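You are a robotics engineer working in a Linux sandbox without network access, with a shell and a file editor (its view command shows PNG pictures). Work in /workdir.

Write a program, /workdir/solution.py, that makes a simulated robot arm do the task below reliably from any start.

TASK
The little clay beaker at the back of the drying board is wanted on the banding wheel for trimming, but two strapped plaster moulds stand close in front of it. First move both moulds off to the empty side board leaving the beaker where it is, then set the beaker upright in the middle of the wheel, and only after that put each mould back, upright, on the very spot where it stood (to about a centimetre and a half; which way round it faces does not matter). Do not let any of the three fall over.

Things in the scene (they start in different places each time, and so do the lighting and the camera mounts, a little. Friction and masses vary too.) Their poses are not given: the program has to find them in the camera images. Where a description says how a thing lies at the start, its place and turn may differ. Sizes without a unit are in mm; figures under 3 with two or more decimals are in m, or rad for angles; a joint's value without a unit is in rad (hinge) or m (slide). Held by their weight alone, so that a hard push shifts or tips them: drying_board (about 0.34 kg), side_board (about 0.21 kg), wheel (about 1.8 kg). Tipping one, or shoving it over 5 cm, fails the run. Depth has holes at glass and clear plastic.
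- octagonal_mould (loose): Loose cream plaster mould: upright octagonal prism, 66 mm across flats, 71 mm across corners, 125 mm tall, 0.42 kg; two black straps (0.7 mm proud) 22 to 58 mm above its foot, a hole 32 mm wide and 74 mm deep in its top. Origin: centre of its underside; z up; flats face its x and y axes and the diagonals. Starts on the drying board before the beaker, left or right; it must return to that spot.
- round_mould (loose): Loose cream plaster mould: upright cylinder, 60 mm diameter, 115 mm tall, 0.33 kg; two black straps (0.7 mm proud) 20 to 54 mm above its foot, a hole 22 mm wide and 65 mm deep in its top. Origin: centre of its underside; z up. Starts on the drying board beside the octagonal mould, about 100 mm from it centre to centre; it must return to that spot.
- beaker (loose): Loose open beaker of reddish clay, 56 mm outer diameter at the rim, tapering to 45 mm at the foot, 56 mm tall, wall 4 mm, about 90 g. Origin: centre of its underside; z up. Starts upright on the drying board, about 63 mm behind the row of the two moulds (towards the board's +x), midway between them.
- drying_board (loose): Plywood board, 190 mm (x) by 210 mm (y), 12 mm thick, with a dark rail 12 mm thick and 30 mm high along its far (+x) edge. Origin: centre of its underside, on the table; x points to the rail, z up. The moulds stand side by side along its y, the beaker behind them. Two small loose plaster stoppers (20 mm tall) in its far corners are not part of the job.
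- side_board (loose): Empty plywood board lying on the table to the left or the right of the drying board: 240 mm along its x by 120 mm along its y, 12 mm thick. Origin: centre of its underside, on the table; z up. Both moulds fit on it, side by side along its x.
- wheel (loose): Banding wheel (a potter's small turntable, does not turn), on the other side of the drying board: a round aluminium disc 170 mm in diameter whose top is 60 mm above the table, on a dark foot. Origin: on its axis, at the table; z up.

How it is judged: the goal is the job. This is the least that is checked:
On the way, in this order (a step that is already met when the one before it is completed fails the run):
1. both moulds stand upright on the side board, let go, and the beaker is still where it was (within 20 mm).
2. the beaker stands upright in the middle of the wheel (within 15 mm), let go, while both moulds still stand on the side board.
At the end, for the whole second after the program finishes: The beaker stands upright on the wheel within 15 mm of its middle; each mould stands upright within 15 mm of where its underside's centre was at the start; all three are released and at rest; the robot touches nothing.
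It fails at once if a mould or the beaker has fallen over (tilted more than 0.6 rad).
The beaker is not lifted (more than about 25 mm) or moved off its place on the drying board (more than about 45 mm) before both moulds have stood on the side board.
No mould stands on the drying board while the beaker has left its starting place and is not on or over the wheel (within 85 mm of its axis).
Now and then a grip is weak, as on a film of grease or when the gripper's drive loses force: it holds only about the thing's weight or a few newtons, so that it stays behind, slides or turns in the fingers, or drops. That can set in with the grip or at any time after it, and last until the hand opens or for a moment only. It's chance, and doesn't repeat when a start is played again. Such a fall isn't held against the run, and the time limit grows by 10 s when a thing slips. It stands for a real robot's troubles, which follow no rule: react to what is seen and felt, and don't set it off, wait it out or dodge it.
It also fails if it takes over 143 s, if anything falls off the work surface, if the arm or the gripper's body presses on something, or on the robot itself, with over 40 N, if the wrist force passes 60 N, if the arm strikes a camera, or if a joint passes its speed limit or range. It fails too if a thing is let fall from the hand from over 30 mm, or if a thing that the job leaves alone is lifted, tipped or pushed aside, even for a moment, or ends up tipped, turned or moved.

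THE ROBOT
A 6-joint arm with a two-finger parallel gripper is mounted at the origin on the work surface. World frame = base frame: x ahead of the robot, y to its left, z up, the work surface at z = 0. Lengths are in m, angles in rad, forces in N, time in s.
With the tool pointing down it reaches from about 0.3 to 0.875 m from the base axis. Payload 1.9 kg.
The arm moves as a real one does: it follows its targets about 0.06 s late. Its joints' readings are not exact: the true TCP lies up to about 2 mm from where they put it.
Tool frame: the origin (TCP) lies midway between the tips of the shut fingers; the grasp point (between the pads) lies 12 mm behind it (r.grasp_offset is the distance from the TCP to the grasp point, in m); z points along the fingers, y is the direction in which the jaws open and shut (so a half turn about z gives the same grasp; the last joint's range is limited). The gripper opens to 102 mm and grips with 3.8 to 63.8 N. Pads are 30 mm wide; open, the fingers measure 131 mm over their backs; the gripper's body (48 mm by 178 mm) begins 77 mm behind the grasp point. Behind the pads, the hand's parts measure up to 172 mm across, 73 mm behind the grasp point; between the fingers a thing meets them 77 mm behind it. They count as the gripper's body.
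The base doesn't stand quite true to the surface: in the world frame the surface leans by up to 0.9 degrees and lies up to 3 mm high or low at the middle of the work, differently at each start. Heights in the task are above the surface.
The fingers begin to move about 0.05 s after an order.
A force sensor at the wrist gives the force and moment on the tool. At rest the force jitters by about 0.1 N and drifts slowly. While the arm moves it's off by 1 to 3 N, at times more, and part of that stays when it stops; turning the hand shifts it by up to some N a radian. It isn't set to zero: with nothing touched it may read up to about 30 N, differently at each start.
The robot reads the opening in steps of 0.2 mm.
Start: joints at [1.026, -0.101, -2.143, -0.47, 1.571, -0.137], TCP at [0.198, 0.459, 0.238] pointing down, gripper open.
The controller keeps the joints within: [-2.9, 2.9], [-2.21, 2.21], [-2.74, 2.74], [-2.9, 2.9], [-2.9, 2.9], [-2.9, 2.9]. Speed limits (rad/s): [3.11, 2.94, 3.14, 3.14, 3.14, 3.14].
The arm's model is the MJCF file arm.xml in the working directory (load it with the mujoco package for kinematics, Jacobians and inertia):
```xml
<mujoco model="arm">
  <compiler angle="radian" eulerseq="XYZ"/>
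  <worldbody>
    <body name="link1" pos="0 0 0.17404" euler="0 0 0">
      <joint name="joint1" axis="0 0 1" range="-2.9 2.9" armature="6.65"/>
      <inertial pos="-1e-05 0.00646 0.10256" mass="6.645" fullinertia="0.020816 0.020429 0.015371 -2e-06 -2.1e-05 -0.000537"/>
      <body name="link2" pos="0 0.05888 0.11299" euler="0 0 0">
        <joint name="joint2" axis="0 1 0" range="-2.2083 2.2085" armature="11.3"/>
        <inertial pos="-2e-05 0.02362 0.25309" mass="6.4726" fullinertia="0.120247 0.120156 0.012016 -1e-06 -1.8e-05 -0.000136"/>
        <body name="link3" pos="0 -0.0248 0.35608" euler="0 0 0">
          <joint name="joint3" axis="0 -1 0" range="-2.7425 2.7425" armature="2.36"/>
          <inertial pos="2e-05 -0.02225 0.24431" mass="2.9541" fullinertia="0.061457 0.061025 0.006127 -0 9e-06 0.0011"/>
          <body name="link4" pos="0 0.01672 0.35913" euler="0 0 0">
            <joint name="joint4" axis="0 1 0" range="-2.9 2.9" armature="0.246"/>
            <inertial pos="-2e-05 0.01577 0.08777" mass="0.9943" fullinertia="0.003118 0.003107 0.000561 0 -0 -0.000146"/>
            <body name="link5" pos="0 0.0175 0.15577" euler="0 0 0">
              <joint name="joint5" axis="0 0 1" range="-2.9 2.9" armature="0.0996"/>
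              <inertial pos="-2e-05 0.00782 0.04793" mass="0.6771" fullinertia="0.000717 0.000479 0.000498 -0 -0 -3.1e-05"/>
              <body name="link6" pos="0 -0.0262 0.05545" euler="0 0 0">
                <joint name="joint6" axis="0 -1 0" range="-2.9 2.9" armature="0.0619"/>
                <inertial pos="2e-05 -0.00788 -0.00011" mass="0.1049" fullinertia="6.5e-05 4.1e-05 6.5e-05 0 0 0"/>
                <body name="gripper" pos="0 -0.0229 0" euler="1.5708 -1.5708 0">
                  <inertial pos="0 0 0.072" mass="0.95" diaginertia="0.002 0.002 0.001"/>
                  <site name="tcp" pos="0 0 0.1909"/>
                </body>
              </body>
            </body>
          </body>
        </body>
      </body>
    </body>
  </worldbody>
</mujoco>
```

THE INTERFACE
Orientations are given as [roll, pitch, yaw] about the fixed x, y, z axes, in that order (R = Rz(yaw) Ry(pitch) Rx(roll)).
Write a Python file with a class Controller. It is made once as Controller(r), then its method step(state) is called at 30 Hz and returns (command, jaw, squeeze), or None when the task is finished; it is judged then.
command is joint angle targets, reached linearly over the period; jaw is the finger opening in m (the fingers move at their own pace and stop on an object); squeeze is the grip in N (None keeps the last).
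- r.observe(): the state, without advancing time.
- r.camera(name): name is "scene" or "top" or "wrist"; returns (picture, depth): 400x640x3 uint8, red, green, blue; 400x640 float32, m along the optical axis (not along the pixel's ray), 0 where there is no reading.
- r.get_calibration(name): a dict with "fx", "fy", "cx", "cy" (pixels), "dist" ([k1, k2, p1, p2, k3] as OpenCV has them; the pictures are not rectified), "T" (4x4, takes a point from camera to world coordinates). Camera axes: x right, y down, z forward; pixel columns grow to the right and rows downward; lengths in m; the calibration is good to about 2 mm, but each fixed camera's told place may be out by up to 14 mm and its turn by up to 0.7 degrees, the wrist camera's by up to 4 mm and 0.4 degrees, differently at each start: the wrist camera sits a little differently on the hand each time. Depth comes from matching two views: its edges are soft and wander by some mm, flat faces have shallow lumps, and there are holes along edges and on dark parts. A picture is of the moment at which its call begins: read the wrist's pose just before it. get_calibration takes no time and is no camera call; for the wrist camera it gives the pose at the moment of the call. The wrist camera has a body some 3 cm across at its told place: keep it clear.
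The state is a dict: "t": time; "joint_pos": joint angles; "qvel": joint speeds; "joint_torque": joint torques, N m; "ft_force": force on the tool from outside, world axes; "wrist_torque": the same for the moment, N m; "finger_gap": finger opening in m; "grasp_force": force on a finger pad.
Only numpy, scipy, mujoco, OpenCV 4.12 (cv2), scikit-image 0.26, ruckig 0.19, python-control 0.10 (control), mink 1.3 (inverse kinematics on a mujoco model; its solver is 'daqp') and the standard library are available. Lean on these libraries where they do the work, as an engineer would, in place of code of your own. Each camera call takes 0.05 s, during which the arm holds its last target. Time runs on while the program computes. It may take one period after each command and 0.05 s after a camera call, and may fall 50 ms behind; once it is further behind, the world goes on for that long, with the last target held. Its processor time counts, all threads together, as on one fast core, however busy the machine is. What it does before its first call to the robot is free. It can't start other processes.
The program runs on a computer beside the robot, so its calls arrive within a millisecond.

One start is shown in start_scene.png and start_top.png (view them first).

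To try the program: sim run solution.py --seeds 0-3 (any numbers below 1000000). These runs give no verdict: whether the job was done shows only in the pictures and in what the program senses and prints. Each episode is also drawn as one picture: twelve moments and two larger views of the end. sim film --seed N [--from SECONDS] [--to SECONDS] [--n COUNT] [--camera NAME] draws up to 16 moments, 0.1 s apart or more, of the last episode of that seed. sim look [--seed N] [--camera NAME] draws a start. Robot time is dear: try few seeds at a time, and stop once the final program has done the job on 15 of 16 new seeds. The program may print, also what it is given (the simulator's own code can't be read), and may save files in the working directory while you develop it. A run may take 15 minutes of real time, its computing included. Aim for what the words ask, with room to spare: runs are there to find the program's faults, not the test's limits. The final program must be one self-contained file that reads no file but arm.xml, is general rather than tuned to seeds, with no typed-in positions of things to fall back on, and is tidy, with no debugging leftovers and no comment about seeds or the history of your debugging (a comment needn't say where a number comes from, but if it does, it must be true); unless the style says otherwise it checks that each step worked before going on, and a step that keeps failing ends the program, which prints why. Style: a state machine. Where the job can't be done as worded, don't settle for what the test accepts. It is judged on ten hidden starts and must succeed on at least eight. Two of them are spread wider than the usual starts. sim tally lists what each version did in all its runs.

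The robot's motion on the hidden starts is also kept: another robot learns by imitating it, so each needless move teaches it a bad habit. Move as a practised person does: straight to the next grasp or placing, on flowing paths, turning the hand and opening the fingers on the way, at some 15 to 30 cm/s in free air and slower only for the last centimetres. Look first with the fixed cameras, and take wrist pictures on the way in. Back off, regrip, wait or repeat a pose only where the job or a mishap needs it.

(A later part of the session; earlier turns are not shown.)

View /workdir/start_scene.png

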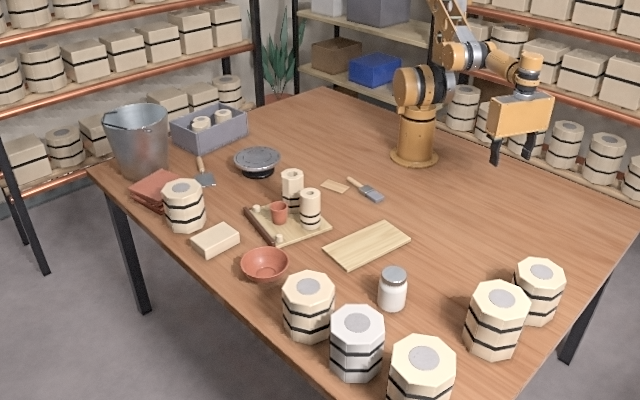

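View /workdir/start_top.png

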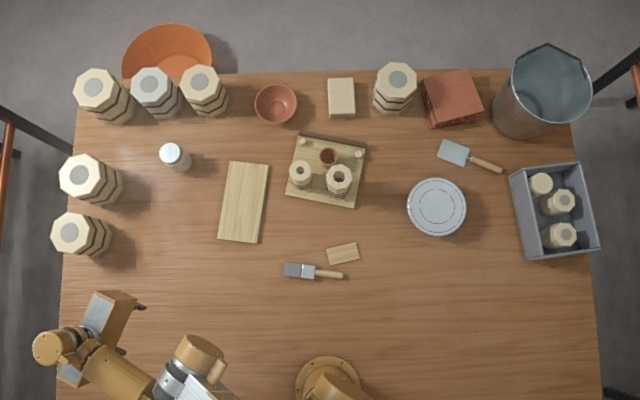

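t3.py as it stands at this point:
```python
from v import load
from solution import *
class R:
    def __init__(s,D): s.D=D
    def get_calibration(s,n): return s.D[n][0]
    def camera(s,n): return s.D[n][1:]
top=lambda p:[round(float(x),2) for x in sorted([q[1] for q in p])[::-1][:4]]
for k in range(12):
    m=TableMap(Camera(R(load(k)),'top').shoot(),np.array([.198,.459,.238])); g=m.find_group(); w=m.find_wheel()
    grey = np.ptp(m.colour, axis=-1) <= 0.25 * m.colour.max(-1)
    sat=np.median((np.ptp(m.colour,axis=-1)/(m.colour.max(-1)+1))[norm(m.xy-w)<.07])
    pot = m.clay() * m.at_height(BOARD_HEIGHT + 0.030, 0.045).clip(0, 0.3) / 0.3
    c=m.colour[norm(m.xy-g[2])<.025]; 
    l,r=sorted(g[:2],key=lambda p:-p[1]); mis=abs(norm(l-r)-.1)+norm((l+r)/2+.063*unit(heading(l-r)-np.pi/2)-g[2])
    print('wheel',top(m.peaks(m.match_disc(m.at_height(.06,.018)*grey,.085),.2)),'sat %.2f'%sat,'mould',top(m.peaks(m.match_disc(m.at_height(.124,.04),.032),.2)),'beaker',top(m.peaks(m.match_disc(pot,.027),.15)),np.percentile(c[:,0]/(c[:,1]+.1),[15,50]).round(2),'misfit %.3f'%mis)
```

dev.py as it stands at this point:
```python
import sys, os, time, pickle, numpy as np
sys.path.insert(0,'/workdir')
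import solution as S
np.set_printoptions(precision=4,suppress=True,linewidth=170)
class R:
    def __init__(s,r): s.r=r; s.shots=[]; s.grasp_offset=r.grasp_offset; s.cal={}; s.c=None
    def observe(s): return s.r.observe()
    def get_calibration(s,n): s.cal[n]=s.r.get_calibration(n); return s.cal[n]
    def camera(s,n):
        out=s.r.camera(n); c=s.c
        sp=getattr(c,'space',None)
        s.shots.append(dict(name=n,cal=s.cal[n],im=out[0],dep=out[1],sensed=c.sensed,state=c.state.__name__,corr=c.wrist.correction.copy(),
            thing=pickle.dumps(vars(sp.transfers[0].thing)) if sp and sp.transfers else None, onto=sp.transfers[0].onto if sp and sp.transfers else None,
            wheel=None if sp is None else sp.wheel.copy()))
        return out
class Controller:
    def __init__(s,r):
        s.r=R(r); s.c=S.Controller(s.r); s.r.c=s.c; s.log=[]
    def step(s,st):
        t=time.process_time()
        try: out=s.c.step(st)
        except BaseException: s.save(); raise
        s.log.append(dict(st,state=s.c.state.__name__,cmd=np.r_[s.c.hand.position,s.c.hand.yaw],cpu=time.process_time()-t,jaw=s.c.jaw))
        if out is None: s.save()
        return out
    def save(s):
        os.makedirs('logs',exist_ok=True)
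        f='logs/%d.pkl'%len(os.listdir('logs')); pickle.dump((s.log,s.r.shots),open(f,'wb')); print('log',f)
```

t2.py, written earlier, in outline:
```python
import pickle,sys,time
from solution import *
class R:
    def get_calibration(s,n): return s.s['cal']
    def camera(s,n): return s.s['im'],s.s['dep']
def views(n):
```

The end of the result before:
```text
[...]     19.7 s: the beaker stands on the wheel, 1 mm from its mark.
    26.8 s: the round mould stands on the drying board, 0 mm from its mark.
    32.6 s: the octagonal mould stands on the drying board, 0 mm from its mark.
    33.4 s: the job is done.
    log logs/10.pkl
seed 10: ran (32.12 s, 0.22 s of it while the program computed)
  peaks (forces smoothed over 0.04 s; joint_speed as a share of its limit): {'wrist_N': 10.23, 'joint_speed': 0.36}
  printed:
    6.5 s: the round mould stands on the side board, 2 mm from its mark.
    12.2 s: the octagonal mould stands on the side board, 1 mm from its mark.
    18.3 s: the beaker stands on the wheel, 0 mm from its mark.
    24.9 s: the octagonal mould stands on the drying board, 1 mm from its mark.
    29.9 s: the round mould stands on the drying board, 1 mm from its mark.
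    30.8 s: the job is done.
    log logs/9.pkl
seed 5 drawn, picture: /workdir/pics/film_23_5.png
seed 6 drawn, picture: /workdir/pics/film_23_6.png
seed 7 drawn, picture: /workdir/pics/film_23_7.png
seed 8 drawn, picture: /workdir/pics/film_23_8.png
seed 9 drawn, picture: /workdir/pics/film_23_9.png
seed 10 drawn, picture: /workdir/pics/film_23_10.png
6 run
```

```bash
cd /workdir; cat >> t3.py <<'E'
    ms=m.peaks(m.match_disc(m.at_height(.124,.04),.032),.35); bs=m.peaks(m.match_disc(pot,.027),.25)
    print('    decoy misfit %.3f'%min([abs(norm(a-b)-.1)+norm((a+b)/2+.063*unit(heading(a-b)-np.pi/2)-c) for (a,_),(b,_) in permutations(ms,2) for c,_ in bs if norm((a+b)/2-(l+r)/2)>.02]+[9]),len(ms),len(bs))
E
python t3.py | grep decoy
cat > inj.py <<'E'
import sys; sys.path.insert(0,'/workdir')
import dev, numpy as np
PLAN=eval(open('/workdir/plan.txt').read())
class Controller(dev.Controller):
    def __init__(s,r): super().__init__(r); s.todo=dict(PLAN); s.until=None
    def step(s,st):
        out=super().step(st); c=s.c
        if out is None: return None
        k=5-len(c.space.transfers)
        if s.until is None and k in s.todo and c.state.__name__=='carry':
            when,dur=s.todo[k]; m=c.move
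            go={'lift':True,'end':m.look_at is None and c.hand.position[2]<m.goal[2]+.02}.get(when) if isinstance(when,str) else m.progress>when*len(m.across)
            if go: s.until=st['t']+dur; s.g=st['finger_gap']+.003; del s.todo[k]; print('INJECT %.2f'%st['t'],k,when,dur)
        if s.until is not None:
            if st['t']>=s.until or out[1]>0: s.until=None
            else: return out[0],s.g,out[2]
        return out
E
echo "{0:('lift',2),1:(.55,.3),2:('lift',2),3:('end',.5),4:(.45,.03)}" > plan.txt; sim run inj.py --seeds 11-11
echo "{0:(.3,.06),2:(.45,.3),3:(.2,.3),4:(.5,.3)}" > plan.txt; sim run inj.py --seeds 12-12
```

```text
    decoy misfit 0.205 12 9
    decoy misfit 0.135 12 5
    decoy misfit 0.207 13 4
    decoy misfit 0.153 14 14
    decoy misfit 0.114 14 7
    decoy misfit 0.174 11 6
    decoy misfit 0.162 12 5
    decoy misfit 0.171 11 5
    decoy misfit 0.213 9 6
    decoy misfit 0.163 10 10
    decoy misfit 0.147 11 6
    decoy misfit 0.145 15 10
seed 11: ran (17.01 s, 0.21 s of it while the program computed)
  peaks (forces smoothed over 0.04 s; joint_speed as a share of its limit): {'wrist_N': 8.78, 'joint_speed': 0.23}
  printed:
    INJECT 3.23 0 lift 2
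    3.5 s: the octagonal mould slips in the fingers.
    7.5 s: the octagonal mould stands on the side board, 1 mm from its mark.
    INJECT 11.74 1 0.55 0.3
    12.1 s: the round mould slips in the fingers.
    Stopped at 15.7 s in state 'search': the round mould has fallen over or is out of sight.
    log logs/11.pkl
seed 11 drawn, picture: /workdir/pics/film_24_11.png
1 run
seed 12: ran (9.82 s, 0.23 s of it while the program computed)
  peaks (forces smoothed over 0.04 s; joint_speed as a share of its limit): {'wrist_N': 4.07, 'joint_speed': 0.27}
  printed:
    INJECT 4.72 0 0.3 0.06
    5.0 s: the round mould has left the fingers.
    Stopped at 8.5 s in state 'search': the round mould has fallen over or is out of sight.
    log logs/12.pkl
seed 12 drawn, picture: /workdir/pics/film_25_12.png
1 run
```

```bash
cd /workdir; python pl.py 12 4; cp pics/m.png pics/m2.png; python pl.py 11 11; python -c "
import cv2,numpy as np
cv2.imwrite('pics/m.png',np.vstack([cv2.imread('pics/m.png'),cv2.imread('pics/m2.png')]))"; sim film --seed 11 --from 11.7 --to 12.8 --n 12; sim film --seed 12 --from 4.7 --to 5.8 --n 12
```

View /workdir/pics/m.png

```text
picture: /workdir/pics/part_0_11.png
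picture: /workdir/pics/part_1_12.png
```

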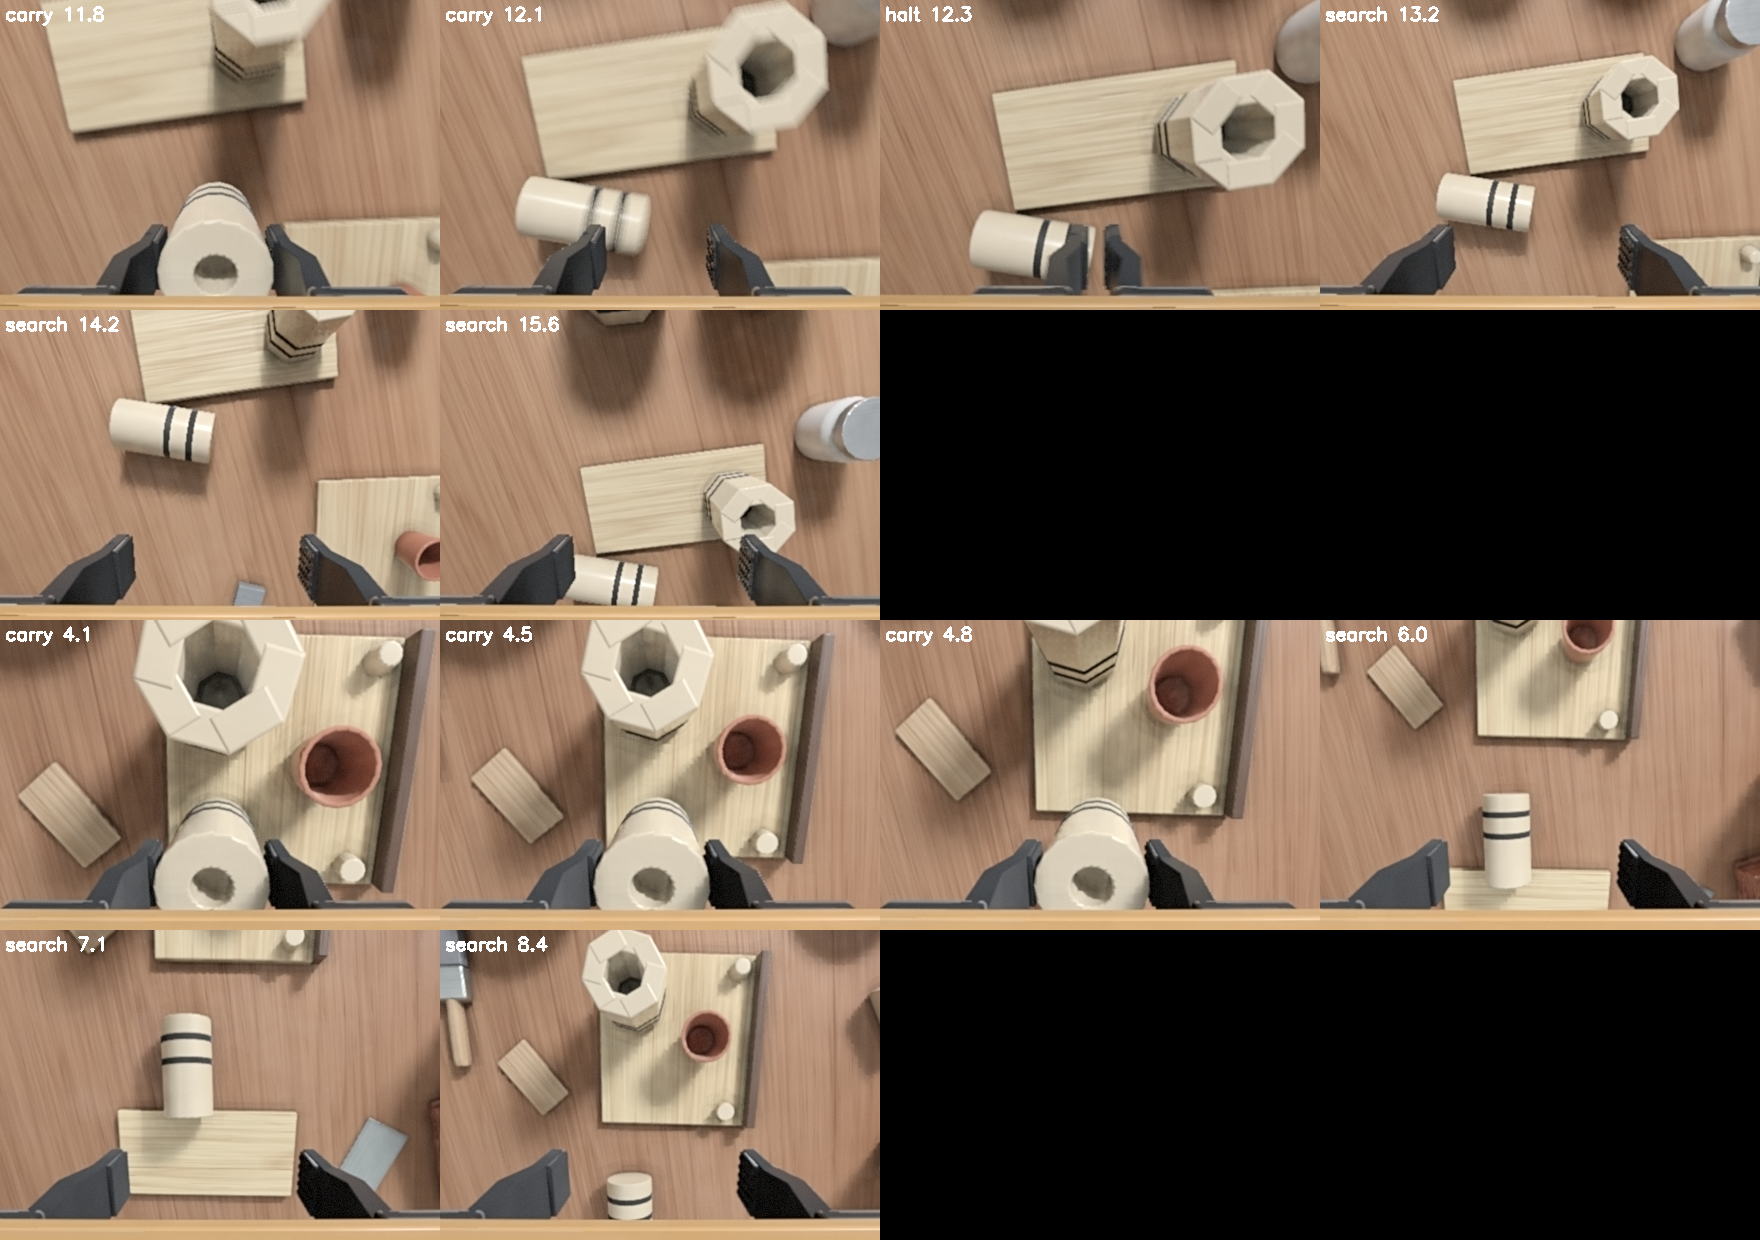

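```bash
cd /workdir; echo "{0:('end',.5),2:('lift',2),3:(.45,.3),4:('end',.1)}" > plan.txt; sim run inj.py --seeds 11-11
echo "{1:(.02,.3),2:(.42,.3),3:('lift',.25),4:(.5,.3)}" > plan.txt; sim run inj.py --seeds 12-12
```

```text
seed 11: ran (29.54 s, 0.19 s of it while the program computed)
  peaks (forces smoothed over 0.04 s; joint_speed as a share of its limit): {'wrist_N': 10.83, 'joint_speed': 0.24}
  printed:
    INJECT 4.96 0 end 0.5
    5.3 s: the octagonal mould slips in the fingers.
    5.7 s: the octagonal mould stands on the side board, 4 mm from its mark.
    11.4 s: the round mould stands on the side board, 0 mm from its mark.
    INJECT 14.39 2 lift 2
    14.7 s: the beaker slips in the fingers.
    19.1 s: the beaker stands on the wheel, 1 mm from its mark.
    INJECT 24.24 3 0.45 0.3
    24.6 s: the round mould slips in the fingers.
    Stopped at 28.2 s in state 'search': the round mould has fallen over or is out of sight.
    log logs/13.pkl
seed 11 drawn, picture: /workdir/pics/film_26_11.png
1 run
seed 12: ran (24.83 s, 0.2 s of it while the program computed)
  peaks (forces smoothed over 0.04 s; joint_speed as a share of its limit): {'wrist_N': 8.86, 'joint_speed': 0.5}
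  printed:
    6.6 s: the round mould stands on the side board, 1 mm from its mark.
    INJECT 9.95 1 0.02 0.3
    10.2 s: the octagonal mould slips in the fingers.
    15.8 s: the octagonal mould stands on the side board, 1 mm from its mark.
    INJECT 19.80 2 0.42 0.3
    20.1 s: the beaker slips in the fingers.
    Stopped at 23.5 s in state 'search': the beaker has fallen over or is out of sight.
    log logs/14.pkl
seed 12 drawn, picture: /workdir/pics/film_27_12.png
1 run
```

```bash
cd /workdir; python pl.py 14 19.5; cp pics/m.png pics/m2.png; python pl.py 13 24; python -c "
import cv2,numpy as np
cv2.imwrite('pics/m.png',np.vstack([cv2.imread('pics/m.png'),cv2.imread('pics/m2.png')]))"; sim film --seed 11 --from 24.2 --to 25.3 --n 12
```

View /workdir/pics/m.png

View /workdir/pics/part_2_11.png

```text
picture: /workdir/pics/part_2_11.png
```

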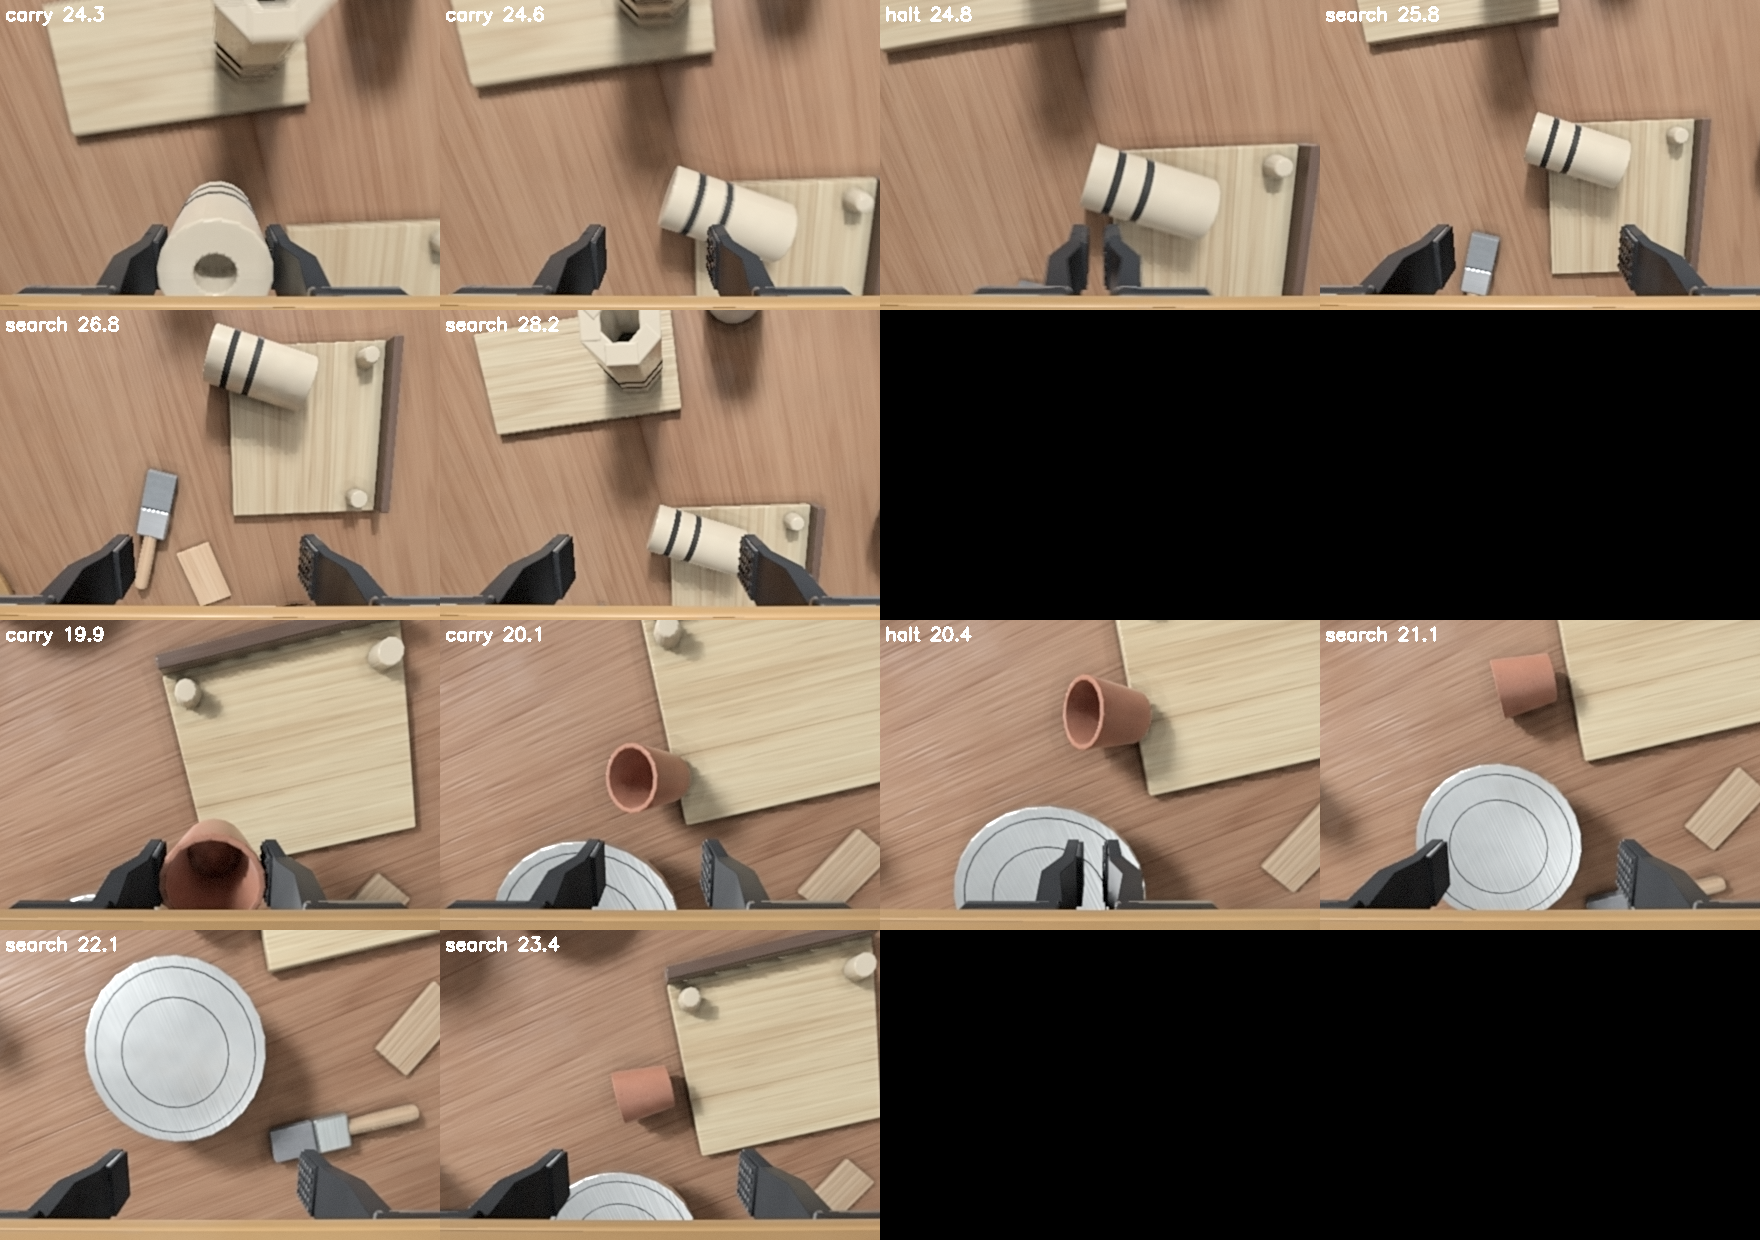

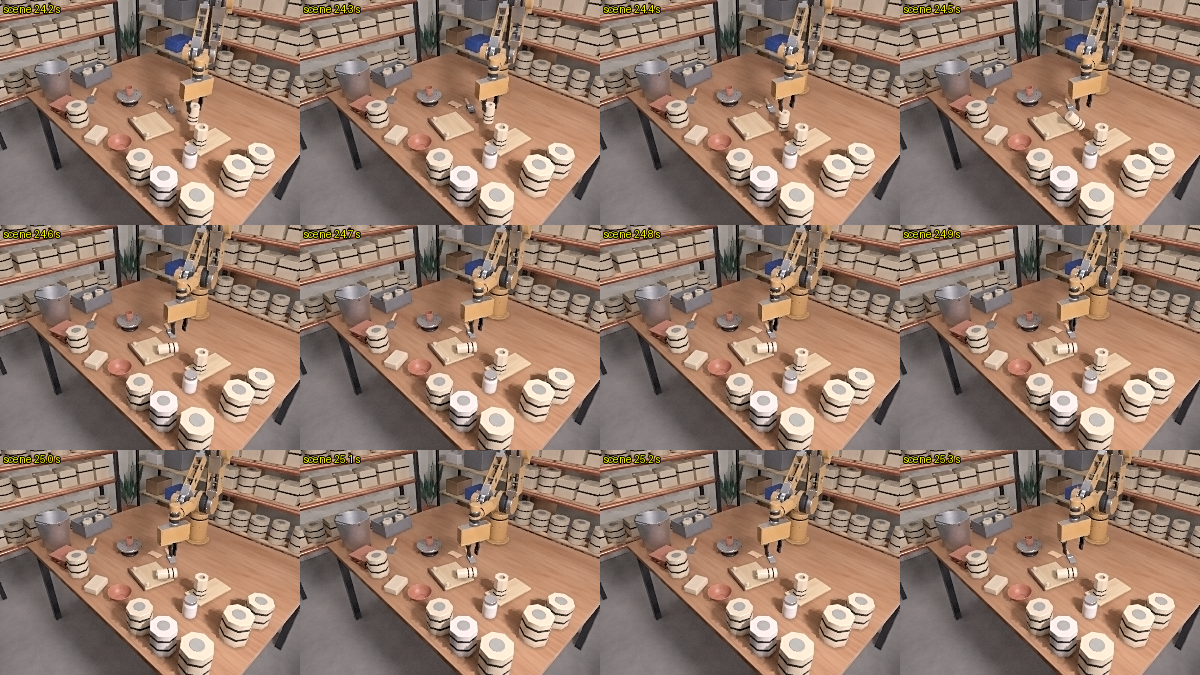

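```bash
cd /workdir; cat > t6.py <<'E'
from t2 import *
import itertools
log,_=pickle.load(open('logs/14.pkl','rb')); print([(k,round(next(g)['t'],1)) for k,g in itertools.groupby(log,lambda l:l['state'])][5:20])
class R2:
    def __init__(s,sh): s.sh=sh
    def get_calibration(s,n): return s.sh[n!='top']['cal']
    def camera(s,n): x=s.sh[n!='top']; return x['im'],x['dep']
for n in (11,12,13,14):
    _,shots=pickle.load(open('logs/%d.pkl'%n,'rb')); r=R2(shots)
    sp=Workspace(TableMap(Camera(r,'top').shoot(),np.array([.198,.459,.238])),fit_table(Camera(r,'wrist').shoot()),make_things())
    first=True
    for s,cv in views(n):
        if first:
            th=sp.transfers[0].thing; sp.sighted(th,cv.find_top(th,th.top_centre,.04),cv); first=False
        if s['state']=='search':
            t=time.process_time()
            print(n,'%.1f'%s['sensed']['t'],[(th.name[:3],(f:=sp.find_stray(th,cv,cv.hand_pose[:2,3])) and (f.centre,round(float(f.cover),2))) for th in sp.things],'%.2f'%(time.process_time()-t))
    print('   ',[t.foot for t in sp.things],list(sp.slots.values()))
E
python t6.py; python pl.py 6 0.2
```

View /workdir/pics/p.png

```text
[('reach', 6.6), ('grip', 9.3), ('carry', 9.6), ('halt', 10.2), ('search', 10.3), ('reach', 11.3), ('grip', 12.4), ('carry', 12.7), ('lower', 15.2), ('release', 15.6), ('reach', 15.8), ('grip', 18.5), ('carry', 18.7), ('halt', 20.1), ('search', 20.4)]
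11 13.2 [('oct', (array([0.4972, 0.4079, 0.1304]), 0.96)), ('rou', None), ('bea', None)] 0.09
11 14.2 [('oct', None), ('rou', None), ('bea', None)] 0.06
11 15.6 [('oct', (array([0.4979, 0.4092, 0.1308]), 0.8)), ('rou', None), ('bea', (array([0.4943, 0.4149, 0.1117]), 0.36))] 0.07
    [array([0.5282, 0.1572, 0.0066]), array([0.5021, 0.0643, 0.007 ]), array([0.6026, 0.1057, 0.008 ])] [array([0.4972, 0.4099]), array([0.3685, 0.428 ])]
12 6.0 [('oct', None), ('rou', None), ('bea', (array([ 0.5608, -0.0239,  0.0685]), 0.43))] 0.02
12 7.1 [('oct', None), ('rou', None), ('bea', None)] 0.02
12 8.4 [('oct', (array([0.4877, 0.0298, 0.1398]), 0.98)), ('rou', None), ('bea', (array([ 0.5607, -0.0242,  0.069 ]), 0.72))] 0.03
    [array([0.487 , 0.0309, 0.0146]), array([ 0.4722, -0.0681,  0.0151]), array([ 0.5613, -0.0241,  0.0127])] [array([ 0.5061, -0.375 ]), array([ 0.3773, -0.3569])]
13 25.8 [('oct', None), ('rou', None), ('bea', None)] 0.01
13 26.8 [('oct', None), ('rou', None), ('bea', None)] 0.01
13 28.2 [('oct', (array([0.4982, 0.409 , 0.1298]), 0.61)), ('rou', None), ('bea', None)] 0.08
    [array([0.5284, 0.157 , 0.0066]), array([0.5024, 0.0641, 0.007 ]), array([0.6029, 0.1056, 0.008 ])] [array([0.4975, 0.4097]), array([0.3688, 0.4278])]
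14 11.3 [('oct', (array([0.4817, 0.0277, 0.1396]), 0.93)), ('rou', None), ('bea', (array([ 0.562 , -0.024 ,  0.0681]), 0.81))] 0.03
14 21.1 [('oct', None), ('rou', None), ('bea', None)] 0.04
14 22.1 [('oct', None), ('rou', None), ('bea', None)] 0.03
14 23.4 [('oct', None), ('rou', None), ('bea', None)] 0.04
    [array([0.4867, 0.0307, 0.0147]), array([ 0.4723, -0.0683,  0.0152]), array([ 0.5602, -0.0234,  0.0123])] [array([ 0.5051, -0.3737]), array([ 0.3763, -0.3556])]
```

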